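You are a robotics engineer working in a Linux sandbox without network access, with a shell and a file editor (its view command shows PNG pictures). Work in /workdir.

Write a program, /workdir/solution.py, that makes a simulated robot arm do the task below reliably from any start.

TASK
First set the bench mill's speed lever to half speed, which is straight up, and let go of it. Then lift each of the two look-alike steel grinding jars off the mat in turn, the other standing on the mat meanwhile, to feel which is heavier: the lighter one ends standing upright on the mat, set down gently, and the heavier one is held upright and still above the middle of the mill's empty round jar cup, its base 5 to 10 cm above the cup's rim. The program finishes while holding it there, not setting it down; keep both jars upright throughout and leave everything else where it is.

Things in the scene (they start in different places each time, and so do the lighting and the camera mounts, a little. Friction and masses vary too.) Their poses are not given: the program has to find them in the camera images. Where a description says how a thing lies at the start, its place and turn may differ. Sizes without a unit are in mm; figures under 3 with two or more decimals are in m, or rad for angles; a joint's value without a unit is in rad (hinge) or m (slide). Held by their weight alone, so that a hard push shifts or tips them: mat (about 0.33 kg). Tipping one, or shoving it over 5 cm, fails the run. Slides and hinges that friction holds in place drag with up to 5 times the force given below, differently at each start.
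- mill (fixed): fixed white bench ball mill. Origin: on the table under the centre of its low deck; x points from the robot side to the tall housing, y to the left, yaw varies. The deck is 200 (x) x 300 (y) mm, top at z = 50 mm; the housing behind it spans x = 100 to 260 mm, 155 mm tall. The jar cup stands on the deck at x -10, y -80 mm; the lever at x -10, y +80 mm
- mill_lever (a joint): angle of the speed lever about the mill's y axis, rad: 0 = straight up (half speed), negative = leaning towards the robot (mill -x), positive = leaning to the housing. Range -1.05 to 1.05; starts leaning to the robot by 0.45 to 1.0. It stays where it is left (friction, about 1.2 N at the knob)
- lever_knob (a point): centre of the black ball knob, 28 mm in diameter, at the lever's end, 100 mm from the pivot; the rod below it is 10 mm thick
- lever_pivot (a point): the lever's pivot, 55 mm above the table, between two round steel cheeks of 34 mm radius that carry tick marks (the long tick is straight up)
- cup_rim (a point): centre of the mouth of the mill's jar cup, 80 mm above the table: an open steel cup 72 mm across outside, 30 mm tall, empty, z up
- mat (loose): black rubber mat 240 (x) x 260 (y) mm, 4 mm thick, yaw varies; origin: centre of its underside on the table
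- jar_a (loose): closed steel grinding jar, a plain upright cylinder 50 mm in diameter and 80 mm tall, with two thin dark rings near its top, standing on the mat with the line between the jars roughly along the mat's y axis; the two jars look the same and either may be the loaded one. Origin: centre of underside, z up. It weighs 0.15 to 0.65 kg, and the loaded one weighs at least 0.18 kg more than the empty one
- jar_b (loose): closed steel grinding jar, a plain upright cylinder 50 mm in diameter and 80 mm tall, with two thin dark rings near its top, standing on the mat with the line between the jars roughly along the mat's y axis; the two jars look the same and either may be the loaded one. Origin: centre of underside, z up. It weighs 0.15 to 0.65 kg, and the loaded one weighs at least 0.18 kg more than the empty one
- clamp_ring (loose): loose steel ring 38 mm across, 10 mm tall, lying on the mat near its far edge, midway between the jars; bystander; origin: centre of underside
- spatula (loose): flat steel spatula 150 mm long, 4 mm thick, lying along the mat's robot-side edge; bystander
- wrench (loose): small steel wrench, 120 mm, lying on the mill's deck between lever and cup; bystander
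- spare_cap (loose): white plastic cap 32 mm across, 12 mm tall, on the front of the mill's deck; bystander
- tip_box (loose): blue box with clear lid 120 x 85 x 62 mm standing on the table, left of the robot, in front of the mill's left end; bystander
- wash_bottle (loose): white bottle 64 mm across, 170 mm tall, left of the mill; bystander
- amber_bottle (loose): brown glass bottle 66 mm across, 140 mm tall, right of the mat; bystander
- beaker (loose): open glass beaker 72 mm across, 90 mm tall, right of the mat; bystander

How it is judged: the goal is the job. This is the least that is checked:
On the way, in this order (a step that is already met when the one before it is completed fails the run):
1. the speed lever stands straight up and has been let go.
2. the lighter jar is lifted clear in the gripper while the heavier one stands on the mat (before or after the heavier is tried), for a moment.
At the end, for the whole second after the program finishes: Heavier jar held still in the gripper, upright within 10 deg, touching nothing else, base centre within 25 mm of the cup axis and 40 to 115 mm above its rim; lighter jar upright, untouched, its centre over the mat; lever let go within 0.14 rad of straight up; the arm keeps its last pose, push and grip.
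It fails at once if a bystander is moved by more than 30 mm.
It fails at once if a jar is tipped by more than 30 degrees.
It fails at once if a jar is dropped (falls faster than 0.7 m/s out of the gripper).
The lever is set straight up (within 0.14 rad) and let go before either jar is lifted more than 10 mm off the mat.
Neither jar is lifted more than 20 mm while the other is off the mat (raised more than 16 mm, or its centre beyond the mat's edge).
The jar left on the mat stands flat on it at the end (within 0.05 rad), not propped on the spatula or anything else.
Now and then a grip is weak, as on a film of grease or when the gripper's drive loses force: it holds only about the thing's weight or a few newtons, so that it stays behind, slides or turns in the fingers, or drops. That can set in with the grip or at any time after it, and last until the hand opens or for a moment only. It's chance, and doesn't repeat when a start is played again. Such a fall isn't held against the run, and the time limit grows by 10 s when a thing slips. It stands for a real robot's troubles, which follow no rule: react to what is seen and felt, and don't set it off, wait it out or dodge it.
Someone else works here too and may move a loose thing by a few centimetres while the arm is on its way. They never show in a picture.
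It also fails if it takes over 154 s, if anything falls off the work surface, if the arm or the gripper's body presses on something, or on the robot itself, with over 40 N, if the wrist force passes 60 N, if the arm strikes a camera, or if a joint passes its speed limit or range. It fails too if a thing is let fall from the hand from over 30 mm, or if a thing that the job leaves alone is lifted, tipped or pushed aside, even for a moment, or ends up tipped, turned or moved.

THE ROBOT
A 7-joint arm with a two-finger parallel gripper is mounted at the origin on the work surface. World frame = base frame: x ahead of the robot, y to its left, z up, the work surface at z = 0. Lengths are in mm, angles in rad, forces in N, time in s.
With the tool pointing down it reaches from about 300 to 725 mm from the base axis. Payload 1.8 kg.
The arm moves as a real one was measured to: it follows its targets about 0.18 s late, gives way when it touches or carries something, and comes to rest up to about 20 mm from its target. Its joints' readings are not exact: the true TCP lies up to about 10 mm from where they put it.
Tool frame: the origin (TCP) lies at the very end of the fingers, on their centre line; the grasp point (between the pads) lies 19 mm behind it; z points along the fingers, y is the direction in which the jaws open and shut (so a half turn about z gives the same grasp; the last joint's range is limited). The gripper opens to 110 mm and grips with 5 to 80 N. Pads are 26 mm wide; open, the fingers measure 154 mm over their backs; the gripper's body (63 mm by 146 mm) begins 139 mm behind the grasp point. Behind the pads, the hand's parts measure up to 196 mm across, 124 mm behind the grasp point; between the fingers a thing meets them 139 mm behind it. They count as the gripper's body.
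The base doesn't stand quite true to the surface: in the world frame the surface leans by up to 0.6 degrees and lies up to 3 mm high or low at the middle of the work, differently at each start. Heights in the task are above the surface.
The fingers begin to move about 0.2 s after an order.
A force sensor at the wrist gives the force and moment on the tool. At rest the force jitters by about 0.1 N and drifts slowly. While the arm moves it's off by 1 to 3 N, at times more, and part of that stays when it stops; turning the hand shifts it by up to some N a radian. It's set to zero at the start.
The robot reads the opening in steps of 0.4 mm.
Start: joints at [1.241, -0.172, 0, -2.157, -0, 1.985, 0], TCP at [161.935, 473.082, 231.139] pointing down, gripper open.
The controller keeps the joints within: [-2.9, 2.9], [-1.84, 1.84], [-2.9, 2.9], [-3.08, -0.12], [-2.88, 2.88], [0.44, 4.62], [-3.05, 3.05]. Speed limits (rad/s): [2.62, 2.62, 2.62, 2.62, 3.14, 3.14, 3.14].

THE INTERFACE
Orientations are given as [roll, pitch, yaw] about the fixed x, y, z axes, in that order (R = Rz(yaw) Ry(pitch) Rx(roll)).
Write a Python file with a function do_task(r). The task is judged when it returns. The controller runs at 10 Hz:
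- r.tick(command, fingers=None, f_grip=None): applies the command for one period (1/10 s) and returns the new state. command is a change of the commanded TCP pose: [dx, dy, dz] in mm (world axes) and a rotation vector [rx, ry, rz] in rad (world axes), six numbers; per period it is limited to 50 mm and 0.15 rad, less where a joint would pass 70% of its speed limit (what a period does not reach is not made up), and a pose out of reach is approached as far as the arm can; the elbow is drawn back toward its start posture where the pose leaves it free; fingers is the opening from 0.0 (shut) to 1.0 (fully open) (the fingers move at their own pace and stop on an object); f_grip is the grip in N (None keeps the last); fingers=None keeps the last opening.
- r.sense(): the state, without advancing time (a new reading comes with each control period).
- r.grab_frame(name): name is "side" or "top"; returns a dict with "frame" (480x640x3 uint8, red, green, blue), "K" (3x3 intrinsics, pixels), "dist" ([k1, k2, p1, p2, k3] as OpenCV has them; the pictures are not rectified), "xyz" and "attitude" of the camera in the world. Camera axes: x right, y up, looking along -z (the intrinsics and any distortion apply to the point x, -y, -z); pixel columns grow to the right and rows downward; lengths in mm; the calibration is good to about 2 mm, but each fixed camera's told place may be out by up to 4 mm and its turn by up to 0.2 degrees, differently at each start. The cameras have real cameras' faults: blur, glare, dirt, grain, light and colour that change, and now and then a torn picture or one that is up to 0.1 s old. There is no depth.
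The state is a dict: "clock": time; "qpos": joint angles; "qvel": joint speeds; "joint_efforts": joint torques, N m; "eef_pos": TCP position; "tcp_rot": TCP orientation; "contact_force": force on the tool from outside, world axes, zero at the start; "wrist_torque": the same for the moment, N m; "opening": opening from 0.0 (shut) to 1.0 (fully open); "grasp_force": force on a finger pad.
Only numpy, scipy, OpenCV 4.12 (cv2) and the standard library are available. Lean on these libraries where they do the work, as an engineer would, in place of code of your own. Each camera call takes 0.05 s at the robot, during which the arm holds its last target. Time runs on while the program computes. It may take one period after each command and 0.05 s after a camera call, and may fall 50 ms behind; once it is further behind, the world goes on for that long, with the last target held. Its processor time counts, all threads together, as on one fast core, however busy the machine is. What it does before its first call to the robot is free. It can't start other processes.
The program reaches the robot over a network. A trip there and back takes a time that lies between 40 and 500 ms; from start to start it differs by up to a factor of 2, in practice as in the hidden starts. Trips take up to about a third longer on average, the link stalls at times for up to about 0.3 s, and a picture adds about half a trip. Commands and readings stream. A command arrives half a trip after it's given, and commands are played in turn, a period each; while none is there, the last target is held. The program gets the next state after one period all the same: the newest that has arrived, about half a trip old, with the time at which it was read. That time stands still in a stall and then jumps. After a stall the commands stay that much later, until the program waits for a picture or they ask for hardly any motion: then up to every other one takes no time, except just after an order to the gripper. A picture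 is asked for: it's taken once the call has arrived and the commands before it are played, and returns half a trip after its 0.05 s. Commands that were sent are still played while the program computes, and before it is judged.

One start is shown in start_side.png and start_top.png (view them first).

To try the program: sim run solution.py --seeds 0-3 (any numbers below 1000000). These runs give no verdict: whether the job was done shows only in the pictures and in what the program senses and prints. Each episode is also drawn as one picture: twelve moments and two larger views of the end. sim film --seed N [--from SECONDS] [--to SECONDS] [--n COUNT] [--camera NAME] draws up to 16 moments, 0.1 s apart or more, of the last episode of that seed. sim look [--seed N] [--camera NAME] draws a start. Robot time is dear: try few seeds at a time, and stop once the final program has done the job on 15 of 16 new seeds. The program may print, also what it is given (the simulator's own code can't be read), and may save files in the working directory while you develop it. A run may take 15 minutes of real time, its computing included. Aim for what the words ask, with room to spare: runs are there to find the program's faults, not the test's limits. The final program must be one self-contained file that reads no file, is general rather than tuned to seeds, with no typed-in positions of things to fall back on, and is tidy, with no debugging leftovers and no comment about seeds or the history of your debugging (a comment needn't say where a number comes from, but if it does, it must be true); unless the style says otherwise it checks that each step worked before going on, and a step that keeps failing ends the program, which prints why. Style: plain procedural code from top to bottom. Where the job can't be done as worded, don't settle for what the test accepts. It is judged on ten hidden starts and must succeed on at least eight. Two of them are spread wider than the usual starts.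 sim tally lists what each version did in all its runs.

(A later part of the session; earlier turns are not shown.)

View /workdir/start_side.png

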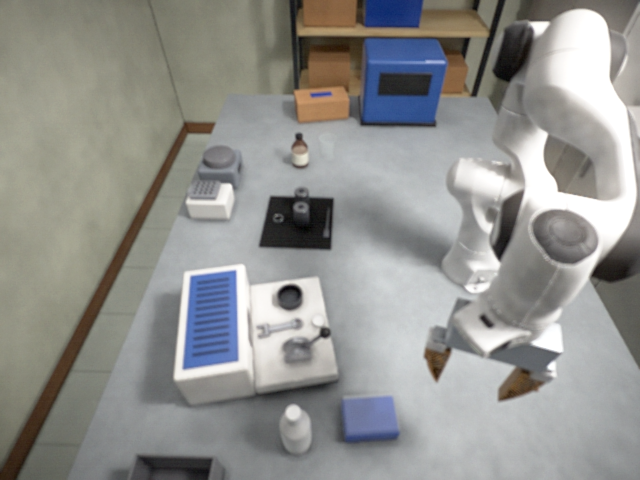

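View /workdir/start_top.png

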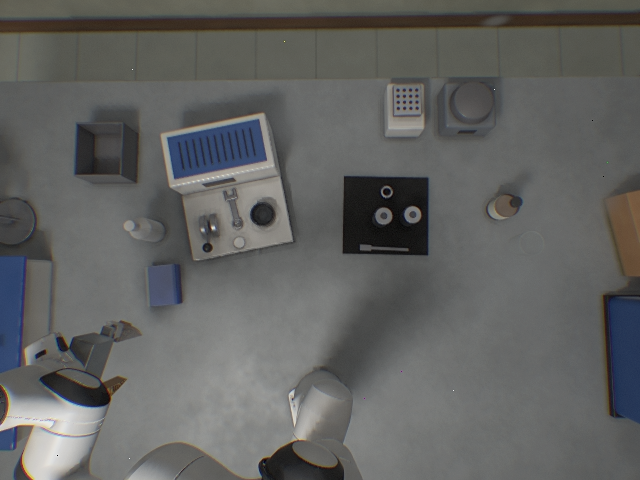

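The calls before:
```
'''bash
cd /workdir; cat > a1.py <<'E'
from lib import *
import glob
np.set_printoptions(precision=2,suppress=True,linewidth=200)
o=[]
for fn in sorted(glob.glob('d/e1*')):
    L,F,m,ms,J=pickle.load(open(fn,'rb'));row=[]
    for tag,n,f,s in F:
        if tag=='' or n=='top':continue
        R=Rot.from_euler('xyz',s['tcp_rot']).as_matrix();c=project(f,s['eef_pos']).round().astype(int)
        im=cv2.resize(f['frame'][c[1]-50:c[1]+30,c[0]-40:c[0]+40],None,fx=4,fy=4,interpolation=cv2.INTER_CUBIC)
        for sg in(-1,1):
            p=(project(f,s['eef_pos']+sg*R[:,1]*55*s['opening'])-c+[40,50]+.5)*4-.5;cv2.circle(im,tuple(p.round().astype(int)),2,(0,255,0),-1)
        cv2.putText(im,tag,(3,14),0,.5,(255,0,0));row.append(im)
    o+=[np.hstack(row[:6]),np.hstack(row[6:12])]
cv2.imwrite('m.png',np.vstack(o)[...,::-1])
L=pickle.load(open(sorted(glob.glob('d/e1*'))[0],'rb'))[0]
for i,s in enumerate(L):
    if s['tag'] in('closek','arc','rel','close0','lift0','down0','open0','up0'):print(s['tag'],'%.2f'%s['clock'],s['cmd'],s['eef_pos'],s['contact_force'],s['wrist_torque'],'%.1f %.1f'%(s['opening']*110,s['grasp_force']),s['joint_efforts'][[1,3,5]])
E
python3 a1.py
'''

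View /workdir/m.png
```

```text
closek 12.71 [482.58 293.28 125.17] [483.5  290.25 116.59] [ 0.84 -0.76 -0.07] [ 0.05 -0.09 -0.01] 110.0 0.0 [-38.85  24.92   2.77]
closek 12.80 [482.58 293.28 125.17] [483.5  290.25 116.59] [ 0.75 -0.68  0.  ] [ 0.04 -0.08 -0.01] 110.0 0.0 [-38.86  24.92   2.76]
closek 12.90 [482.58 293.28 125.17] [483.5  290.25 116.59] [ 0.82 -0.62  0.03] [ 0.04 -0.09 -0.02] 110.0 0.0 [-38.86  24.91   2.77]
closek 12.97 [482.58 293.28 125.17] [483.5  290.25 116.59] [ 0.77 -0.69 -0.18] [ 0.04 -0.08 -0.01] 110.0 0.0 [-38.86  24.92   2.77]
closek 13.10 [482.58 293.28 125.17] [483.49 290.25 116.59] [ 0.79 -0.78 -0.29] [ 0.04 -0.08 -0.  ] 110.0 0.0 [-38.85  24.9    2.78]
closek 13.18 [482.58 293.28 125.17] [483.49 290.26 116.58] [ 0.75 -0.71 -0.13] [ 0.04 -0.09 -0.03] 110.0 0.0 [-38.85  24.91   2.77]
closek 13.31 [482.58 293.28 125.17] [483.48 290.28 116.58] [ 0.83 -0.78 -0.11] [ 0.05 -0.09 -0.01] 87.3 0.0 [-38.86  24.92   2.75]
closek 13.40 [482.58 293.28 125.17] [483.47 290.3  116.58] [ 0.67 -0.82 -0.07] [ 0.05 -0.07 -0.  ] 51.2 0.0 [-38.86  24.89   2.77]
closek 13.51 [482.58 293.28 125.17] [482.46 287.32 116.26] [ 1.61 -1.16 -3.47] [-0.22 -0.35  0.07] 24.5 15.0 [-38.71  24.82   2.96]
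closek 13.60 [482.58 293.28 125.17] [482.46 287.36 116.27] [ 1.57 -2.01 -2.36] [-0.4  -0.47  0.09] 24.5 15.0 [-38.94  25.15   3.04]
closek 13.69 [482.58 293.28 125.17] [482.49 287.32 116.27] [ 1.39 -1.48 -2.43] [-0.23 -0.31  0.09] 24.5 15.0 [-38.93  25.17   3.07]
closek 13.81 [482.58 293.28 125.17] [482.49 287.32 116.27] [ 1.04 -1.63 -2.59] [-0.22 -0.31  0.09] 24.5 15.0 [-38.95  25.16   3.06]
closek 13.90 [482.58 293.28 125.17] [482.49 287.32 116.26] [ 1.24 -1.72 -2.56] [-0.22 -0.31  0.07] 24.5 15.0 [-38.95  25.16   3.07]
closek 14.00 [482.58 293.28 125.17] [482.49 287.32 116.26] [ 1.38 -1.61 -2.6 ] [-0.23 -0.31  0.08] 24.5 15.0 [-38.94  25.15   3.05]
closek 14.11 [482.58 293.28 125.17] [482.48 287.32 116.26] [ 1.25 -1.58 -2.54] [-0.23 -0.3   0.07] 24.5 15.0 [-38.96  25.16   3.03]
arc 14.90 [482.58 293.28 125.17] [482.48 287.33 116.26] [ 1.14 -1.77 -2.47] [-0.24 -0.3   0.08] 24.5 15.0 [-38.93  25.17   3.05]
arc 14.98 [484.84 292.83 127.21] [482.48 287.33 116.26] [ 1.2  -1.65 -2.52] [-0.24 -0.31  0.07] 24.5 15.0 [-38.95  25.15   3.05]
arc 15.09 [487.16 292.37 129.18] [482.48 287.33 116.26] [ 1.21 -1.65 -2.42] [-0.23 -0.31  0.08] 24.5 15.0 [-38.94  25.16   3.04]
arc 15.19 [489.55 291.89 131.08] [482.48 287.33 116.26] [ 1.31 -1.52 -2.54] [-0.26 -0.3   0.09] 24.5 15.0 [-38.94  25.15   3.05]
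arc 15.31 [491.99 291.4  132.9 ] [482.48 287.33 116.26] [ 1.23 -1.63 -2.5 ] [-0.23 -0.31  0.07] 24.5 15.0 [-38.93  25.16   3.05]
arc 15.38 [494.48 290.9  134.65] [482.48 287.33 116.26] [ 1.14 -1.74 -2.62] [-0.25 -0.32  0.08] 24.5 15.0 [-38.94  25.15   3.06]
arc 15.50 [497.02 290.4  136.31] [482.51 287.27 116.26] [ 1.   -1.32 -2.54] [-0.07 -0.17  0.08] 24.5 15.0 [-39.31  25.91   3.01]
arc 15.60 [499.62 289.88 137.9 ] [482.59 287.24 116.3 ] [ 0.12 -1.11 -2.87] [0.07 0.04 0.07] 24.5 15.0 [-39.64  26.64   3.02]
arc 15.70 [502.26 289.35 139.4 ] [482.72 287.24 116.39] [-0.71 -0.63 -3.54] [0.12 0.3  0.06] 24.5 15.0 [-39.92  27.33   2.98]
arc 15.79 [504.94 288.81 140.82] [483.24 287.22 116.76] [-2.1  -1.22 -2.26] [-0.12  0.91  0.08] 24.5 15.0 [-39.96  27.65   2.89]
arc 15.91 [507.67 288.27 142.15] [484.45 286.97 117.98] [-2.4  -0.95 -2.74] [-0.13  0.92  0.11] 24.5 15.0 [-39.88  27.89   2.88]
arc 16.00 [510.43 287.71 143.4 ] [486.14 286.6  119.62] [-2.12 -1.19 -2.59] [-0.09  0.81  0.08] 24.5 15.0 [-39.62  27.88   2.78]
arc 16.08 [513.24 287.15 144.56] [488.09 286.18 121.45] [-1.31 -1.33 -3.58] [-0.03  0.69  0.11] 24.5 15.0 [-39.37  27.88   2.71]
arc 16.20 [516.07 286.59 145.63] [491.09 285.53 124.09] [-1.17 -1.16 -4.44] [0.04 0.54 0.08] 24.5 15.0 [-39.09  27.95   2.58]
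arc 16.28 [518.94 286.01 146.61] [493.13 285.09 125.74] [-1.35 -0.91 -4.33] [0.07 0.58 0.08] 24.5 15.0 [-39.15  28.01   2.62]
arc 16.40 [521.83 285.43 147.5 ] [495.55 284.55 127.57] [-2.13 -1.08 -3.89] [0.09 0.72 0.08] 24.5 15.0 [-39.37  28.16   2.7 ]
arc 16.49 [524.75 284.85 148.3 ] [497.28 284.15 128.8 ] [-1.91 -0.78 -3.62] [0.07 0.82 0.07] 24.5 15.0 [-39.52  28.25   2.77]
arc 16.60 [527.7  284.26 149.  ] [499.45 283.65 130.27] [-2.38 -1.02 -3.27] [0.08 0.89 0.07] 24.5 15.0 [-39.63  28.29   2.81]
arc 16.71 [530.66 283.67 149.62] [501.85 283.1  131.81] [-2.47 -0.51 -3.09] [0.09 0.97 0.06] 24.5 15.0 [-39.66  28.31   2.87]
arc 16.78 [533.64 283.07 150.14] [503.5  282.74 132.8 ] [-2.57 -0.95 -2.85] [0.06 0.99 0.04] 24.5 15.0 [-39.72  28.12   2.86]
arc 16.91 [536.63 282.47 150.56] [505.78 282.22 134.12] [-2.39 -1.07 -2.76] [0.06 1.04 0.04] 24.5 15.0 [-39.79  28.36   2.93]
arc 16.98 [539.64 281.87 150.9 ] [507.1  281.93 134.85] [-2.99 -1.05 -2.73] [0.05 1.07 0.03] 24.5 15.0 [-39.83  28.39   2.94]
arc 17.10 [542.65 281.27 151.13] [510.02 281.28 136.35] [-2.64 -0.73 -2.03] [0.07 1.13 0.02] 24.5 15.0 [-39.87  28.32   2.97]
arc 17.19 [545.67 280.67 151.28] [512.41 280.76 137.49] [-3.   -1.12 -2.  ] [0.05 1.18 0.01] 24.5 15.0 [-39.91  28.25   2.99]
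arc 17.27 [548.7  280.06 151.32] [514.64 280.28 138.48] [-3.02 -1.02 -1.8 ] [0.04 1.21 0.  ] 24.5 15.0 [-39.96  28.23   3.  ]
arc 17.40 [548.7  280.06 151.32] [518.03 279.54 139.86] [-3.69 -1.14 -1.34] [-0.    1.28 -0.01] 24.5 15.0 [-40.04  28.17   3.03]
arc 17.50 [548.7  280.06 151.32] [520.79 278.95 140.88] [-3.58 -1.08 -1.19] [-0.02  1.32 -0.  ] 24.5 15.0 [-40.1   28.14   3.05]
arc 17.61 [548.7  280.06 151.32] [523.82 278.3  141.89] [-3.59 -0.6  -1.02] [-0.03  1.34 -0.  ] 24.5 15.0 [-40.14  28.08   3.06]
arc 17.71 [548.7  280.06 151.32] [526.69 277.69 142.74] [-4.22 -1.24 -0.54] [-0.05  1.39 -0.01] 24.5 15.0 [-40.2   28.     3.06]
arc 17.79 [548.7  280.06 151.32] [529.13 277.17 143.39] [-3.77 -1.36 -0.09] [-0.08  1.41 -0.01] 24.5 15.0 [-40.24  27.95   3.08]
arc 17.89 [548.7  280.06 151.32] [532.09 276.55 144.09] [-3.49 -0.7   0.25] [-0.09  1.41 -0.  ] 24.5 15.0 [-40.37  27.75   3.08]
arc 18.00 [548.7  280.06 151.32] [534.73 276.   144.63] [-3.61 -1.16  0.72] [-0.14  1.4  -0.  ] 24.5 15.0 [-40.52  27.58   3.05]
arc 18.10 [548.7  280.06 151.32] [535.89 275.77 144.85] [-3.53 -1.65  0.65] [-0.18  1.41 -0.02] 24.5 15.0 [-40.56  27.66   3.09]
rel 18.96 [548.7  280.06 151.32] [536.17 275.69 144.9 ] [-3.67 -1.54  0.59] [-0.16  1.4  -0.01] 24.5 15.0 [-40.53  27.81   3.11]
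rel 19.04 [548.7  280.06 151.32] [536.17 275.69 144.89] [-3.68 -1.49  0.38] [-0.16  1.4  -0.  ] 24.5 15.0 [-40.52  27.82   3.09]
rel 19.16 [548.7  280.06 151.32] [536.17 275.69 144.9 ] [-3.65 -1.45  0.52] [-0.16  1.39 -0.  ] 24.5 15.0 [-40.52  27.79   3.1 ]
rel 19.23 [548.7  280.06 151.32] [536.17 275.69 144.9 ] [-3.49 -1.54  0.64] [-0.16  1.4  -0.01] 24.5 15.0 [-40.54  27.79   3.12]
rel 19.36 [548.7  280.06 151.32] [536.17 275.69 144.9 ] [-3.81 -1.46  0.28] [-0.16  1.41 -0.02] 24.5 15.0 [-40.54  27.8    3.09]
rel 19.43 [548.7  280.06 151.32] [536.17 275.69 144.9 ] [-3.61 -1.32  0.66] [-0.15  1.41 -0.  ] 24.5 15.0 [-40.54  27.79   3.09]
rel 19.56 [548.7  280.06 151.32] [537.98 275.96 145.82] [ 0.93 -0.88 -0.15] [ 0.06 -0.11 -0.01] 47.3 0.0 [-40.19  26.34   2.73]
rel 19.65 [548.7  280.06 151.32] [541.38 276.25 147.52] [ 0.82 -0.49  0.3 ] [ 0.05 -0.11 -0.  ] 71.8 0.0 [-40.06  25.76   2.55]
rel 19.75 [548.7  280.06 151.32] [543.8  276.22 148.45] [ 0.59 -1.    0.21] [ 0.03 -0.09 -0.  ] 76.4 0.0 [-40.23  25.81   2.56]
rel 19.86 [548.7  280.06 151.32] [544.71 276.16 148.43] [ 0.71 -0.95  0.14] [ 0.02 -0.07 -0.01] 77.1 0.0 [-40.46  26.03   2.62]
rel 19.93 [548.7  280.06 151.32] [544.77 276.18 148.17] [ 0.56 -0.62 -0.16] [ 0.04 -0.06 -0.01] 77.1 0.0 [-40.55  26.13   2.62]
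rel 20.06 [548.7  280.06 151.32] [544.71 276.15 147.84] [ 0.82 -0.91  0.02] [ 0.02 -0.08 -0.02] 77.1 0.0 [-40.6   26.18   2.63]
rel 20.15 [548.7  280.06 158.6 ] [544.69 276.14 147.78] [ 0.81 -0.94  0.13] [ 0.02 -0.07  0.  ] 77.1 0.0 [-40.56  26.17   2.62]
rel 20.26 [548.7  280.06 175.96] [544.72 276.15 147.81] [ 0.76 -0.64  0.12] [ 0.04 -0.06 -0.  ] 77.1 0.0 [-40.55  26.13   2.64]
rel 20.34 [548.7  280.06 196.68] [544.74 276.17 147.83] [ 0.76 -0.89  0.13] [ 0.03 -0.07 -0.01] 77.1 0.0 [-40.53  26.14   2.63]
rel 20.46 [548.7  280.06 214.04] [544.75 276.19 147.85] [ 0.68 -0.75  0.05] [ 0.04 -0.07  0.  ] 77.1 0.0 [-40.55  26.14   2.6 ]
rel 20.55 [548.7  280.06 221.32] [544.73 276.23 147.85] [ 0.58 -0.79 -0.04] [ 0.03 -0.07 -0.01] 77.1 0.0 [-40.55  26.16   2.62]
rel 21.34 [548.7  280.06 221.32] [554.16 281.32 218.25] [ 0.65 -0.89 -0.21] [ 0.   -0.01 -0.01] 77.1 0.0 [-40.5   25.86   1.82]
close0 34.68 [ 441.59 -153.69   38.8 ] [ 430.78 -152.57   36.84] [-0.57 -0.22  0.18] [-0.1  -0.04 -0.02] 110.0 0.0 [-28.66  22.09   3.55]
close0 34.81 [ 441.59 -153.69   38.8 ] [ 430.78 -152.57   36.84] [-0.45 -0.02  0.07] [-0.08 -0.05 -0.01] 110.0 0.0 [-28.66  22.07   3.53]
close0 34.89 [ 441.59 -153.69   38.8 ] [ 430.78 -152.57   36.84] [-0.65  0.1   0.16] [-0.1  -0.04  0.01] 110.0 0.0 [-28.65  22.08   3.53]
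close0 35.01 [ 441.59 -153.69   38.8 ] [ 430.78 -152.57   36.84] [-0.55 -0.09  0.08] [-0.09 -0.04  0.01] 110.0 0.0 [-28.65  22.08   3.53]
close0 35.10 [ 441.59 -153.69   38.8 ] [ 430.78 -152.57   36.84] [-0.56  0.02  0.29] [-0.08 -0.03 -0.01] 110.0 0.0 [-28.65  22.08   3.53]
close0 35.20 [ 441.59 -153.69   38.8 ] [ 430.78 -152.57   36.84] [-0.74  0.06  0.14] [-0.09 -0.06  0.01] 110.0 0.0 [-28.64  22.07   3.52]
close0 35.30 [ 441.59 -153.69   38.8 ] [ 430.79 -152.56   36.84] [-0.73  0.05  0.14] [-0.08 -0.03 -0.  ] 90.1 0.0 [-28.66  22.08   3.52]
close0 35.39 [ 441.59 -153.69   38.8 ] [ 430.79 -152.56   36.84] [-0.68 -0.03  0.01] [-0.1  -0.04  0.  ] 54.7 0.0 [-28.66  22.08   3.53]
close0 35.50 [ 441.59 -153.69   38.8 ] [ 431.4  -152.42   37.11] [-1.33  0.02  0.97] [-0.03  0.2  -0.  ] 47.7 29.8 [-28.59  21.98   3.49]
close0 35.60 [ 441.59 -153.69   38.8 ] [ 431.39 -152.43   37.11] [-1.45  0.2   0.99] [0.02 0.17 0.01] 47.7 29.8 [-28.61  21.96   3.51]
close0 35.71 [ 441.59 -153.69   38.8 ] [ 431.39 -152.43   37.11] [-1.38  0.1   0.7 ] [0.03 0.15 0.01] 47.7 29.8 [-28.6   21.97   3.48]
close0 35.79 [ 441.59 -153.69   38.8 ] [ 431.39 -152.44   37.11] [-1.33  0.46  0.9 ] [0.02 0.16 0.01] 47.7 29.8 [-28.61  21.97   3.49]
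close0 35.90 [ 441.59 -153.69   38.8 ] [ 431.39 -152.44   37.12] [-1.44  0.2   0.93] [0.05 0.16 0.  ] 47.7 29.8 [-28.61  21.96   3.5 ]
close0 36.00 [ 441.59 -153.69   38.8 ] [ 431.39 -152.44   37.11] [-1.42  0.21  0.95] [ 0.04  0.16 -0.  ] 47.7 29.8 [-28.59  21.98   3.49]
close0 36.11 [ 441.59 -153.69   38.8 ] [ 431.39 -152.44   37.11] [-1.39  0.29  0.8 ] [ 0.03  0.17 -0.  ] 47.7 29.8 [-28.59  21.97   3.48]
close0 36.21 [ 441.59 -153.69   38.8 ] [ 431.39 -152.44   37.11] [-1.36  0.05  0.81] [0.03 0.17 0.  ] 47.7 29.8 [-28.6   21.97   3.48]
close0 36.30 [ 441.59 -153.69   38.8 ] [ 431.39 -152.43   37.12] [-1.37  0.36  0.81] [0.04 0.16 0.01] 47.7 29.8 [-28.63  21.98   3.48]
close0 36.40 [ 441.59 -153.69   38.8 ] [ 431.39 -152.44   37.12] [-1.21  0.25  0.78] [0.04 0.16 0.01] 47.7 29.8 [-28.61  21.98   3.48]
close0 36.51 [ 441.59 -153.69   38.8 ] [ 431.39 -152.43   37.11] [-1.38  0.14  0.85] [ 0.04  0.16 -0.  ] 47.7 29.8 [-28.6   21.98   3.49]
close0 36.60 [ 441.59 -153.69   38.8 ] [ 431.39 -152.44   37.11] [-1.26  0.32  0.85] [0.04 0.15 0.01] 47.7 29.8 [-28.58  21.97   3.5 ]
lift0 37.40 [ 441.59 -153.69   39.84] [ 431.39 -152.43   37.11] [-1.27  0.34  0.82] [0.04 0.14 0.01] 47.7 29.8 [-28.59  21.97   3.49]
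lift0 37.50 [ 441.59 -153.69   42.72] [ 431.39 -152.44   37.11] [-1.19  0.11  0.83] [ 0.04  0.15 -0.  ] 47.7 29.8 [-28.59  21.98   3.48]
lift0 37.59 [ 441.59 -153.69   47.01] [ 431.39 -152.44   37.11] [-1.26  0.18  0.9 ] [0.07 0.16 0.  ] 47.7 29.8 [-28.59  21.97   3.5 ]
lift0 37.69 [ 441.59 -153.69   52.32] [ 431.39 -152.44   37.11] [-1.33  0.29  0.74] [0.05 0.16 0.01] 47.7 29.8 [-28.6   21.95   3.49]
lift0 37.81 [ 441.59 -153.69   58.24] [ 431.39 -152.43   37.11] [-1.48  0.23  0.82] [0.03 0.16 0.01] 47.7 29.8 [-28.6   21.97   3.48]
lift0 37.88 [ 441.59 -153.69   64.36] [ 431.39 -152.43   37.11] [-1.34  0.22  0.79] [0.03 0.15 0.  ] 47.7 29.8 [-28.78  22.05   3.46]
lift0 37.98 [ 441.59 -153.69   70.27] [ 431.42 -152.44   37.13] [-1.46  0.14  0.69] [0.04 0.2  0.  ] 47.7 29.8 [-29.31  22.42   3.38]
lift0 38.10 [ 441.59 -153.69   75.58] [ 431.57 -152.5    37.23] [-0.84  0.01 -1.37] [-0.04  0.01 -0.01] 47.7 29.8 [-30.47  23.1    3.2 ]
lift0 38.18 [ 441.59 -153.69   79.87] [ 432.38 -152.81   37.76] [-1.    0.   -1.74] [-0.08 -0.03  0.01] 47.7 29.8 [-31.24  23.27   2.86]
lift0 38.30 [ 441.59 -153.69   82.75] [ 435.27 -153.89   39.68] [-0.53  0.3  -2.27] [-0.07 -0.06  0.  ] 47.7 29.8 [-32.23  23.22   2.31]
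lift0 38.40 [ 441.59 -153.69   83.8 ] [ 437.76 -154.83   42.59] [-0.7  -0.42 -1.98] [-0.07 -0.06 -0.  ] 47.7 29.8 [-32.76  23.32   2.27]
lift0 38.50 [ 441.59 -153.69   83.8 ] [ 438.95 -155.3    47.1 ] [-0.64 -0.15 -2.04] [-0.07 -0.06 -0.01] 47.7 29.8 [-32.6   23.42   2.33]
lift0 38.59 [ 441.59 -153.69   83.8 ] [ 439.61 -155.55   52.32] [-0.61 -0.16 -2.13] [-0.08 -0.05 -0.  ] 47.7 29.8 [-31.99  23.43   2.3 ]
lift0 38.71 [ 441.59 -153.69   83.8 ] [ 440.04 -155.68   59.28] [-0.26 -0.02 -1.95] [-0.09 -0.05  0.  ] 47.7 29.8 [-31.28  23.56   2.31]
lift0 38.81 [ 441.59 -153.69   83.8 ] [ 440.15 -155.68   64.58] [-0.56  0.11 -1.72] [-0.07 -0.04  0.01] 47.7 29.8 [-30.7   23.65   2.3 ]
lift0 38.90 [ 441.59 -153.69   83.8 ] [ 440.13 -155.64   68.24] [-0.61 -0.21 -1.23] [-0.06 -0.03  0.01] 47.7 29.8 [-30.31  23.71   2.31]
lift0 39.00 [ 441.59 -153.69   83.8 ] [ 440.06 -155.58   70.53] [-0.77  0.09 -1.46] [-0.06 -0.01  0.  ] 47.7 29.8 [-30.16  23.75   2.33]
lift0 39.11 [ 441.59 -153.69   83.8 ] [ 440.06 -155.56   71.25] [-0.71  0.36 -1.79] [-0.06 -0.02 -0.01] 47.7 29.8 [-30.45  23.86   2.34]
lift0 39.20 [ 441.59 -153.69   83.8 ] [ 439.98 -155.54   71.23] [-0.81  0.24 -2.05] [-0.06 -0.02  0.  ] 47.7 29.8 [-30.46  23.88   2.36]
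lift0 39.30 [ 441.59 -153.69   83.8 ] [ 439.93 -155.54   71.21] [-0.74  0.33 -1.88] [-0.06 -0.01 -0.01] 47.7 29.8 [-30.47  23.87   2.33]
lift0 39.39 [ 441.59 -153.69   83.8 ] [ 439.92 -155.55   71.21] [-0.74  0.4  -1.89] [-0.07 -0.03  0.  ] 47.7 29.8 [-30.46  23.89   2.35]
lift0 39.50 [ 441.59 -153.69   83.8 ] [ 439.92 -155.55   71.21] [-0.8   0.25 -1.77] [-0.06 -0.01 -0.  ] 47.7 29.8 [-30.47  23.89   2.35]
lift0 39.61 [ 441.59 -153.69   83.8 ] [ 439.91 -155.55   71.21] [-0.56  0.31 -1.81] [-0.07 -0.03  0.01] 47.7 29.8 [-30.48  23.89   2.35]
lift0 39.69 [ 441.59 -153.69   83.8 ] [ 439.91 -155.56   71.21] [-0.64  0.12 -1.98] [-0.07 -0.03  0.01] 47.7 29.8 [-30.48  23.89   2.32]
lift0 39.81 [ 441.59 -153.69   83.8 ] [ 439.91 -155.56   71.22] [-0.63  0.09 -1.95] [-0.06 -0.02  0.01] 47.7 29.8 [-30.48  23.88   2.34]
lift0 39.89 [ 441.59 -153.69   83.8 ] [ 439.91 -155.56   71.21] [-0.77  0.18 -1.83] [-0.07 -0.02 -0.01] 47.7 29.8 [-30.46  23.9    2.36]
down0 40.70 [ 441.59 -153.69   83.29] [ 439.91 -155.58   71.21] [-0.61  0.13 -1.93] [-0.06 -0.01 -0.01] 47.7 29.8 [-30.47  23.88   2.34]
down0 40.80 [ 441.59 -153.69   81.86] [ 439.91 -155.58   71.22] [-0.63  0.1  -1.87] [-0.07 -0.01 -0.01] 47.7 29.8 [-30.46  23.9    2.36]
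< truncated lines 115-126 >
...9 -153.69   40.73] [ 434.08 -153.64   60.62] [-0.54  0.08 -1.83] [-0.09 -0.05 -0.01] 47.7 29.8 [-29.02  21.92   4.02]
down0 42.10 [ 441.59 -153.69   39.3 ] [ 433.36 -153.39   56.18] [-0.78  0.04 -1.74] [-0.09 -0.09  0.01] 47.7 29.8 [-29.25  21.73   3.95]
down0 42.20 [ 441.59 -153.69   38.8 ] [ 433.33 -153.37   51.92] [-0.29  0.5  -1.82] [-0.08 -0.1  -0.01] 47.7 29.8 [-29.54  21.64   3.94]
down0 42.31 [ 441.59 -153.69   38.8 ] [ 433.34 -153.37   47.42] [-0.39 -0.16 -1.71] [-0.08 -0.09  0.  ] 47.7 29.8 [-29.85  21.51   3.93]
down0 42.38 [ 441.59 -153.69   38.8 ] [ 433.33 -153.38   44.54] [-0.84  0.02 -1.94] [-0.1  -0.1  -0.01] 47.7 29.8 [-30.04  21.42   3.93]
down0 42.51 [ 441.59 -153.69   38.8 ] [ 433.34 -153.39   40.43] [-0.63 -0.28 -1.95] [-0.1  -0.1  -0.02] 47.7 29.8 [-30.27  21.28   3.92]
down0 42.60 [ 441.59 -153.69   38.8 ] [ 433.35 -153.4    38.07] [-0.68 -0.22 -1.86] [-0.09 -0.1   0.  ] 47.7 29.8 [-30.43  21.2    3.93]
down0 42.69 [ 441.59 -153.69   38.8 ] [ 433.41 -153.44   37.31] [-2.23  0.91  2.89] [ 0.19  0.48 -0.01] 47.7 29.8 [-29.67  20.78   3.93]
down0 42.79 [ 441.59 -153.69   38.8 ] [ 433.42 -153.43   37.31] [-2.18  0.59  3.  ] [ 0.16  0.5  -0.  ] 47.7 29.8 [-29.69  20.8    3.95]
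down0 42.90 [ 441.59 -153.69   38.8 ] [ 433.42 -153.42   37.31] [-2.26  0.82  3.14] [0.14 0.52 0.  ] 47.7 29.8 [-29.7   20.8    3.96]
down0 43.01 [ 441.59 -153.69   38.8 ] [ 433.42 -153.42   37.31] [-2.53  0.73  3.18] [ 0.14  0.52 -0.  ] 47.7 29.8 [-29.7   20.82   3.95]
down0 43.08 [ 441.59 -153.69   38.8 ] [ 433.42 -153.42   37.31] [-2.32  0.56  3.15] [0.11 0.54 0.01] 47.7 29.8 [-29.69  20.82   3.94]
down0 43.19 [ 441.59 -153.69   38.8 ] [ 433.42 -153.42   37.31] [-2.27  0.77  3.18] [0.13 0.51 0.01] 47.7 29.8 [-29.7   20.82   3.95]
lift0 43.30 [ 441.59 -153.69   39.84] [ 433.42 -153.42   37.31] [-2.27  0.53  3.3 ] [ 0.13  0.52 -0.  ] 47.7 29.8 [-29.71  20.81   3.95]
lift0 43.38 [ 441.59 -153.69   42.72] [ 433.42 -153.42   37.31] [-2.36  0.82  3.05] [0.13 0.51 0.  ] 47.7 29.8 [-29.69  20.8    3.95]
lift0 43.50 [ 441.59 -153.69   47.01] [ 433.42 -153.42   37.31] [-2.12  0.65  3.12] [ 0.14  0.51 -0.  ] 47.7 29.8 [-29.71  20.81   3.94]
lift0 43.60 [ 441.59 -153.69   52.32] [ 433.42 -153.42   37.31] [-2.47  0.65  3.23] [0.12 0.52 0.01] 47.7 29.8 [-29.71  20.8    3.97]
lift0 43.71 [ 441.59 -153.69   58.24] [ 433.42 -153.42   37.31] [-2.19  0.7   3.06] [0.15 0.51 0.  ] 47.7 29.8 [-29.7   20.81   3.96]
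lift0 43.81 [ 441.59 -153.69   64.36] [ 433.42 -153.42   37.31] [-2.4   0.48  3.22] [ 0.13  0.52 -0.01] 47.7 29.8 [-29.91  20.95   3.93]
lift0 43.88 [ 441.59 -153.69   70.27] [ 433.42 -153.42   37.31] [-2.25  0.55  3.14] [0.13 0.53 0.  ] 47.7 29.8 [-30.35  21.22   3.87]
lift0 44.01 [ 441.59 -153.69   75.58] [ 433.47 -153.44   37.39] [-1.91  0.5   0.91] [0.1  0.39 0.01] 47.7 29.8 [-31.52  22.01   3.69]
lift0 44.09 [ 441.59 -153.69   79.87] [ 433.55 -153.45   37.51] [-0.39  0.1  -1.97] [-0.1  -0.13 -0.  ] 47.7 29.8 [-32.51  22.67   3.53]
lift0 44.19 [ 441.59 -153.69   82.75] [ 434.05 -153.62   38.33] [-0.13  0.24 -2.2 ] [-0.09 -0.09  0.02] 47.7 29.8 [-33.21  23.25   3.16]
lift0 44.29 [ 441.59 -153.69   83.8 ] [ 435.56 -154.15   40.84] [-0.5   0.3  -1.96] [-0.1  -0.07  0.01] 47.7 29.8 [-32.45  22.97   2.79]
lift0 44.40 [ 441.59 -153.69   83.8 ] [ 437.84 -154.93   44.7 ] [-0.87  0.14 -2.4 ] [-0.08 -0.06 -0.  ] 47.7 29.8 [-32.51  23.33   2.28]
lift0 44.51 [ 441.59 -153.69   83.8 ] [ 439.39 -155.46   49.71] [-0.2   0.48 -2.17] [-0.07 -0.06  0.  ] 47.7 29.8 [-32.26  23.59   2.27]
lift0 44.59 [ 441.59 -153.69   83.8 ] [ 439.64 -155.56   54.27] [ 0.14 -0.25 -1.5 ] [-0.06 -0.02 -0.  ] 47.7 29.8 [-31.84  23.69   2.31]
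lift0 44.69 [ 441.59 -153.69   83.8 ] [ 439.78 -155.63   60.04] [-0.45 -0.1  -1.97] [-0.07 -0.02  0.01] 47.7 29.8 [-31.19  23.68   2.31]
lift0 44.79 [ 441.59 -153.69   83.8 ] [ 439.94 -155.69   65.21] [-0.48 -0.16 -1.97] [-0.07 -0.03  0.  ] 47.7 29.8 [-30.62  23.67   2.32]
lift0 44.90 [ 441.59 -153.69   83.8 ] [ 440.02 -155.7    69.16] [-0.53  0.29 -1.27] [-0.07 -0.03  0.01] 47.7 29.8 [-30.2   23.75   2.29]
lift0 45.00 [ 441.59 -153.69   83.8 ] [ 439.99 -155.67   70.92] [-0.38  0.11 -1.58] [-0.06 -0.01 -0.01] 47.7 29.8 [-30.22  23.79   2.32]
lift0 45.10 [ 441.59 -153.69   83.8 ] [ 439.99 -155.66   71.24] [-0.49  0.06 -2.13] [-0.06 -0.03 -0.  ] 47.7 29.8 [-30.44  23.88   2.32]
lift0 45.21 [ 441.59 -153.69   83.8 ] [ 439.88 -155.62   71.21] [-0.54 -0.13 -1.84] [-0.06 -0.01 -0.  ] 47.7 29.8 [-30.47  23.9    2.36]
lift0 45.30 [ 441.59 -153.69   83.8 ] [ 439.86 -155.62   71.21] [-0.69 -0.14 -2.13] [-0.07 -0.02 -0.  ] 47.7 29.8 [-30.47  23.88   2.35]
lift0 45.40 [ 441.59 -153.69   83.8 ] [ 439.85 -155.61   71.21] [-0.6  -0.08 -1.93] [-0.06 -0.02  0.  ] 47.7 29.8 [-30.46  23.9    2.33]
lift0 45.50 [ 441.59 -153.69   83.8 ] [ 439.85 -155.61   71.21] [-0.69 -0.12 -2.05] [-0.08 -0.03 -0.01] 47.7 29.8 [-30.47  23.89   2.34]
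lift0 45.60 [ 441.59 -153.69   83.8 ] [ 439.86 -155.61   71.21] [-0.41  0.16 -1.94] [-0.07 -0.02  0.01] 47.7 29.8 [-30.45  23.9    2.35]
lift0 45.70 [ 441.59 -153.69   83.8 ] [ 439.86 -155.61   71.21] [-0.64 -0.21 -1.88] [-0.07 -0.01  0.  ] 47.7 29.8 [-30.47  23.89   2.35]
lift0 45.78 [ 441.59 -153.69   83.8 ] [ 439.85 -155.61   71.21] [-0.65 -0.07 -2.01] [-0.07 -0.02  0.  ] 47.7 29.8 [-30.45  23.88   2.33]
down0 45.89 [ 441.59 -153.69   83.29] [ 439.86 -155.61   71.21] [-0.67 -0.09 -1.96] [-0.08 -0.01 -0.01] 47.7 29.8 [-30.45  23.89   2.34]
down0 45.98 [ 441.59 -153.69   81.86] [ 439.86 -155.61   71.21] [-0.62 -0.09 -1.89] [-0.08 -0.01  0.  ] 47.7 29.8 [-30.44  23.91   2.33]
down0 46.10 [ 441.59 -153.69   79.64] [ 439.86 -155.61   71.21] [-0.84 -0.08 -1.84] [-0.07 -0.03 -0.01] 47.7 29.8 [-30.45  23.89   2.34]
down0 46.19 [ 441.59 -153.69   76.76] [ 439.85 -155.61   71.21] [-0.62 -0.14 -1.99] [-0.08 -0.02  0.  ] 47.7 29.8 [-30.46  23.9    2.35]
down0 46.31 [ 441.59 -153.69   73.36] [ 439.86 -155.61   71.21] [-0.52 -0.05 -2.07] [-0.08 -0.02  0.01] 47.7 29.8 [-30.45  23.87   2.35]
down0 46.40 [ 441.59 -153.69   69.56] [ 439.86 -155.61   71.21] [-0.56  0.05 -1.95] [-0.08 -0.02 -0.01] 47.7 29.8 [-30.42  23.89   2.35]
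down0 46.50 [ 441.59 -153.69   65.49] [ 439.85 -155.61   71.21] [-0.9  -0.19 -2.1 ] [-0.07 -0.02  0.01] 47.7 29.8 [-30.27  23.76   2.37]
down0 46.60 [ 441.59 -153.69   61.3 ] [ 439.85 -155.61   71.21] [-0.68 -0.21 -1.96] [-0.08 -0.03 -0.  ] 47.7 29.8 [-29.92  23.47   2.41]
down0 46.70 [ 441.59 -153.69   57.1 ] [ 439.85 -155.61   71.21] [-0.54  0.07 -1.87] [-0.07 -0.02 -0.  ] 47.7 29.8 [-29.34  23.04   2.5 ]
down0 46.77 [ 441.59 -153.69   53.03] [ 439.86 -155.61   71.21] [-0.69 -0.02 -2.05] [-0.07 -0.01  0.  ] 47.7 29.8 [-28.81  22.65   2.56]
down0 46.88 [ 441.59 -153.69   49.23] [ 439.75 -155.57   71.  ] [-0.65  0.07 -1.73] [-0.08 -0.03  0.  ] 47.7 29.8 [-28.29  22.19   2.76]
down0 47.00 [ 441.59 -153.69   45.83] [ 438.78 -155.23   69.22] [-0.65  0.24 -1.69] [-0.07 -0.04 -0.01] 47.7 29.8 [-28.27  21.97   3.16]
down0 47.10 [ 441.59 -153.69   42.95] [ 437.12 -154.67   66.33] [-0.68  0.23 -1.14] [-0.06 -0.06 -0.01] 47.7 29.8 [-28.54  21.96   3.55]
down0 47.19 [ 441.59 -153.69   40.73] [ 435.16 -154.02   62.94] [-0.35  0.11 -1.99] [-0.08 -0.08 -0.01] 47.7 29.8 [-28.9   21.99   3.96]
down0 47.30 [ 441.59 -153.69   39.3 ] [ 433.55 -153.47   58.58] [-0.55  0.13 -1.56] [-0.09 -0.05  0.  ] 47.7 29.8 [-29.13  21.83   3.99]
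down0 47.41 [ 441.59 -153.69   38.8 ] [ 433.31 -153.38   54.01] [-0.43  0.29 -1.43] [-0.09 -0.09  0.01] 47.7 29.8 [-29.42  21.68   3.94]
down0 47.50 [ 441.59 -153.69   38.8 ] [ 433.33 -153.38   50.12] [-0.68 -0.06 -1.96] [-0.09 -0.1  -0.  ] 47.7 29.8 [-29.67  21.57   3.93]
down0 47.60 [ 441.59 -153.69   38.8 ] [ 433.34 -153.38   46.09] [-0.58 -0.13 -1.93] [-0.09 -0.1  -0.01] 47.7 29.8 [-29.95  21.48   3.93]
down0 47.70 [ 441.59 -153.69   38.8 ] [ 433.34 -153.38   42.5 ] [-0.82  0.01 -1.87] [-0.09 -0.1  -0.  ] 47.7 29.8 [-30.15  21.34   3.93]
down0 47.80 [ 441.59 -153.69   38.8 ] [ 433.35 -153.39   39.5 ] [-0.6   0.05 -1.87] [-0.1  -0.1  -0.01] 47.7 29.8 [-30.34  21.23   3.93]
down0 47.91 [ 441.59 -153.69   38.8 ] [ 433.34 -153.4    37.17] [-3.3   0.74  9.51] [0.11 1.04 0.  ] 47.7 29.9 [-30.08  21.06   4.03]
down0 48.01 [ 441.59 -153.69   38.8 ] [ 433.42 -153.44   37.31] [-2.7   0.63  3.22] [0.07 0.65 0.  ] 47.7 29.8 [-29.68  20.81   3.98]
down0 48.11 [ 441.59 -153.69   38.8 ] [ 433.42 -153.45   37.31] [-2.26  0.64  3.31] [0.15 0.61 0.02] 47.7 29.8 [-29.69  20.8    3.95]
down0 48.19 [ 441.59 -153.69   38.8 ] [ 433.42 -153.45   37.31] [-2.32  0.74  3.17] [0.15 0.59 0.01] 47.7 29.8 [-29.71  20.81   3.95]
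down0 48.31 [ 441.59 -153.69   38.8 ] [ 433.42 -153.45   37.31] [-2.44  0.61  3.34] [ 0.16  0.6  -0.  ] 47.7 29.8 [-29.68  20.79   3.98]
down0 48.41 [ 441.59 -153.69   38.8 ] [ 433.42 -153.45   37.31] [-2.49  0.83  3.27] [ 0.15  0.59 -0.  ] 47.7 29.8 [-29.71  20.78   3.96]
open0 48.51 [ 441.59 -153.69   38.8 ] [ 433.42 -153.45   37.31] [-2.59  0.55  3.28] [ 0.16  0.61 -0.  ] 47.7 29.8 [-29.69  20.82   3.97]
open0 48.60 [ 441.59 -153.69   38.8 ] [ 433.42 -153.45   37.31] [-2.34  0.71  3.14] [0.15 0.6  0.  ] 47.7 29.8 [-29.7   20.8    3.96]
open0 48.70 [ 441.59 -153.69   38.8 ] [ 433.42 -153.45   37.31] [-2.48  0.78  3.29] [ 0.14  0.6  -0.  ] 47.7 29.8 [-29.71  20.82   3.96]
open0 48.79 [ 441.59 -153.69   38.8 ] [ 433.42 -153.45   37.31] [-2.56  0.74  3.23] [ 0.15  0.6  -0.  ] 47.7 29.8 [-29.68  20.82   3.97]
open0 48.90 [ 441.59 -153.69   38.8 ] [ 433.42 -153.45   37.31] [-2.53  0.71  3.43] [ 0.15  0.61 -0.  ] 47.7 29.8 [-29.7   20.82   3.96]
open0 49.01 [ 441.59 -153.69   38.8 ] [ 433.42 -153.45   37.31] [-2.57  0.83  3.34] [0.15 0.61 0.  ] 47.7 29.8 [-29.68  20.82   3.95]
open0 49.11 [ 441.59 -153.69   38.8 ] [ 433.42 -153.45   37.31] [-2.4   0.41  3.45] [0.14 0.6  0.01] 47.7 29.8 [-29.72  20.81   3.95]
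open0 49.17 [ 441.59 -153.69   38.8 ] [ 433.72 -153.59   37.28] [-0.68  0.22 -0.01] [-0.13 -0.08 -0.  ] 62.0 0.0 [-29.6   20.64   3.77]
open0 49.31 [ 441.59 -153.69   38.8 ] [ 434.6  -153.88   37.49] [-0.63  0.19  0.44] [-0.1  -0.06  0.  ] 104.1 0.0 [-29.59  20.65   3.76]
open0 49.39 [ 441.59 -153.69   38.8 ] [ 434.72 -153.89   37.52] [-0.6   0.11  0.17] [-0.08 -0.07 -0.  ] 109.0 0.0 [-29.61  20.66   3.77]
open0 49.50 [ 441.59 -153.69   38.8 ] [ 434.74 -153.88   37.52] [-0.37 -0.    0.14] [-0.1  -0.06 -0.  ] 110.0 0.0 [-29.61  20.65   3.79]
open0 49.58 [ 441.59 -153.69   38.8 ] [ 434.74 -153.88   37.52] [-0.76  0.08  0.28] [-0.08 -0.08  0.02] 110.0 0.0 [-29.62  20.66   3.78]
open0 49.70 [ 441.59 -153.69   38.8 ] [ 434.74 -153.88   37.52] [-0.5  -0.05  0.29] [-0.1  -0.07 -0.  ] 110.0 0.0 [-29.59  20.65   3.77]
open0 49.79 [ 441.59 -153.69   38.8 ] [ 434.74 -153.88   37.52] [-0.64  0.29  0.15] [-0.08 -0.06  0.01] 110.0 0.0 [-29.61  20.66   3.76]
open0 49.90 [ 441.59 -153.69   38.8 ] [ 434.74 -153.89   37.52] [-0.59  0.02  0.19] [-0.1  -0.08  0.  ] 110.0 0.0 [-29.61  20.64   3.78]
up0 50.01 [ 441.59 -153.69   39.84] [ 434.75 -153.88   37.52] [-0.61  0.13  0.01] [-0.09 -0.07 -0.  ] 110.0 0.0 [-29.59  20.67   3.78]
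up0 50.08 [ 441.59 -153.69   42.72] [ 434.74 -153.88   37.52] [-0.57  0.   -0.05] [-0.08 -0.07 -0.  ] 110.0 0.0 [-29.61  20.66   3.81]
up0 50.19 [ 441.59 -153.69   47.01] [ 434.75 -153.88   37.52] [-0.64 -0.    0.22] [-0.1  -0.08  0.  ] 110.0 0.0 [-29.6   20.66   3.77]
up0 50.30 [ 441.59 -153.69   52.32] [ 434.74 -153.88   37.52] [-0.48  0.06  0.01] [-0.1  -0.07 -0.  ] 110.0 0.0 [-29.61  20.65   3.78]
up0 50.39 [ 441.59 -153.69   58.24] [ 434.74 -153.88   37.52] [-0.51  0.08  0.08] [-0.09 -0.07 -0.  ] 110.0 0.0 [-29.59  20.65   3.79]
up0 50.50 [ 441.59 -153.69   64.36] [ 434.75 -153.88   37.52] [-0.63 -0.11  0.41] [-0.1  -0.08  0.01] 110.0 0.0 [-29.66  20.68   3.77]
up0 50.58 [ 441.59 -153.69   70.27] [ 434.75 -153.88   37.52] [-0.59  0.14  0.25] [-0.08 -0.07 -0.01] 110.0 0.0 [-29.89  20.82   3.75]
up0 50.68 [ 441.59 -153.69   75.58] [ 434.75 -153.88   37.52] [-0.41  0.22  0.26] [-0.1  -0.06  0.01] 110.0 0.0 [-30.6   21.3    3.64]
up0 50.73 [ 441.59 -153.69   79.87] [ 434.74 -153.88   37.52] [-0.75  0.07  0.19] [-0.09 -0.06 -0.  ] 110.0 0.0 [-31.16  21.64   3.57]
up0 50.91 [ 441.59 -153.69   82.75] [ 435.42 -154.11   38.64] [-1.05 -0.01 -0.13] [-0.07 -0.05 -0.01] 110.0 0.0 [-32.35  22.6    3.05]
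up0 51.00 [ 441.59 -153.69   83.8 ] [ 437.09 -154.67   41.38] [-0.47  0.21 -0.43] [-0.09 -0.02 -0.  ] 110.0 0.0 [-32.1   22.69   2.53]
up0 51.10 [ 441.59 -153.69   83.8 ] [ 439.79 -155.57   46.14] [-0.87 -0.03 -0.64] [-0.09 -0.04 -0.  ] 110.0 0.0 [-31.64  22.72   2.07]
up0 51.20 [ 441.59 -153.69   83.8 ] [ 441.14 -156.05   52.02] [-0.07 -0.2   0.01] [-0.08 -0.03  0.01] 110.0 0.0 [-31.14  22.84   2.15]
up0 51.29 [ 441.59 -153.69   83.8 ] [ 441.49 -156.2    57.86] [-0.56  0.3   0.85] [-0.08 -0.01 -0.  ] 110.0 0.0 [-30.59  22.91   2.15]
up0 51.40 [ 441.59 -153.69   83.8 ] [ 441.67 -156.3    64.46] [-0.82 -0.23  0.32] [-0.07  0.01 -0.  ] 110.0 0.0 [-29.93  22.96   2.17]
up0 51.50 [ 441.59 -153.69   83.8 ] [ 441.72 -156.34   69.44] [-0.57  0.2   0.13] [-0.09  0.   -0.  ] 110.0 0.0 [-29.47  23.04   2.18]
up0 51.60 [ 441.59 -153.69   83.8 ] [ 441.71 -156.33   72.78] [-0.48  0.17  0.07] [-0.06 -0.02 -0.02] 110.0 0.0 [-29.22  23.12   2.17]
up0 51.70 [ 441.59 -153.69   83.8 ] [ 441.66 -156.3    74.33] [-0.79 -0.18  0.47] [-0.08  0.    0.01] 110.0 0.0 [-29.27  23.19   2.17]
up0 51.80 [ 441.59 -153.69   83.8 ] [ 441.64 -156.29   74.56] [-0.6  -0.15 -0.14] [-0.07 -0.    0.01] 110.0 0.0 [-29.47  23.28   2.19]
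up0 51.91 [ 441.59 -153.69   83.8 ] [ 441.55 -156.26   74.54] [-0.71 -0.   -0.05] [-0.08 -0.    0.01] 110.0 0.0 [-29.47  23.28   2.2 ]
up0 51.99 [ 441.59 -153.69   83.8 ] [ 441.54 -156.26   74.53] [-0.5  -0.28  0.1 ] [-0.1  -0.01  0.01] 110.0 0.0 [-29.49  23.28   2.2 ]
up0 52.10 [ 441.59 -153.69   83.8 ] [ 441.53 -156.26   74.53] [-0.36 -0.08 -0.1 ] [-0.09 -0.01  0.02] 110.0 0.0 [-29.49  23.28   2.2 ]
up0 52.20 [ 441.59 -153.69   83.8 ] [ 441.54 -156.26   74.53] [-0.65 -0.11 -0.25] [-0.06 -0.02 -0.01] 110.0 0.0 [-29.48  23.3    2.21]
up0 52.31 [ 441.59 -153.69   83.8 ] [ 441.53 -156.26   74.53] [-0.62 -0.23 -0.21] [-0.08  0.01 -0.01] 110.0 0.0 [-29.48  23.3    2.2 ]
up0 52.40 [ 441.59 -153.69   83.8 ] [ 441.54 -156.26   74.53] [-0.58 -0.02 -0.07] [-0.07 -0.    0.  ] 110.0 0.0 [-29.47  23.27   2.2 ]
up0 52.51 [ 441.59 -153.69   83.8 ] [ 441.53 -156.26   74.53] [-0.52 -0.29 -0.03] [-0.07 -0.   -0.01] 110.0 0.0 [-29.47  23.28   2.21]
up0 52.61 [ 441.59 -153.69   93.17] [ 441.53 -156.26   74.53] [-0.63 -0.15 -0.09] [-0.09  0.    0.02] 110.0 0.0 [-29.47  23.29   2.2 ]
up0 52.71 [ 441.59 -153.69  113.8 ] [ 441.53 -156.26   74.53] [-0.55 -0.15 -0.18] [-0.06  0.    0.  ] 110.0 0.0 [-29.49  23.28   2.21]
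up0 52.81 [ 441.59 -153.69  134.42] [ 441.53 -156.26   74.53] [-0.65 -0.09 -0.08] [-0.07 -0.01  0.  ] 110.0 0.0 [-29.48  23.28   2.2 ]
up0 52.91 [ 441.59 -153.69  143.8 ] [ 441.54 -156.26   74.53] [-0.61 -0.2  -0.21] [-0.08 -0.01  0.01] 110.0 0.0 [-29.49  23.29   2.19]
```

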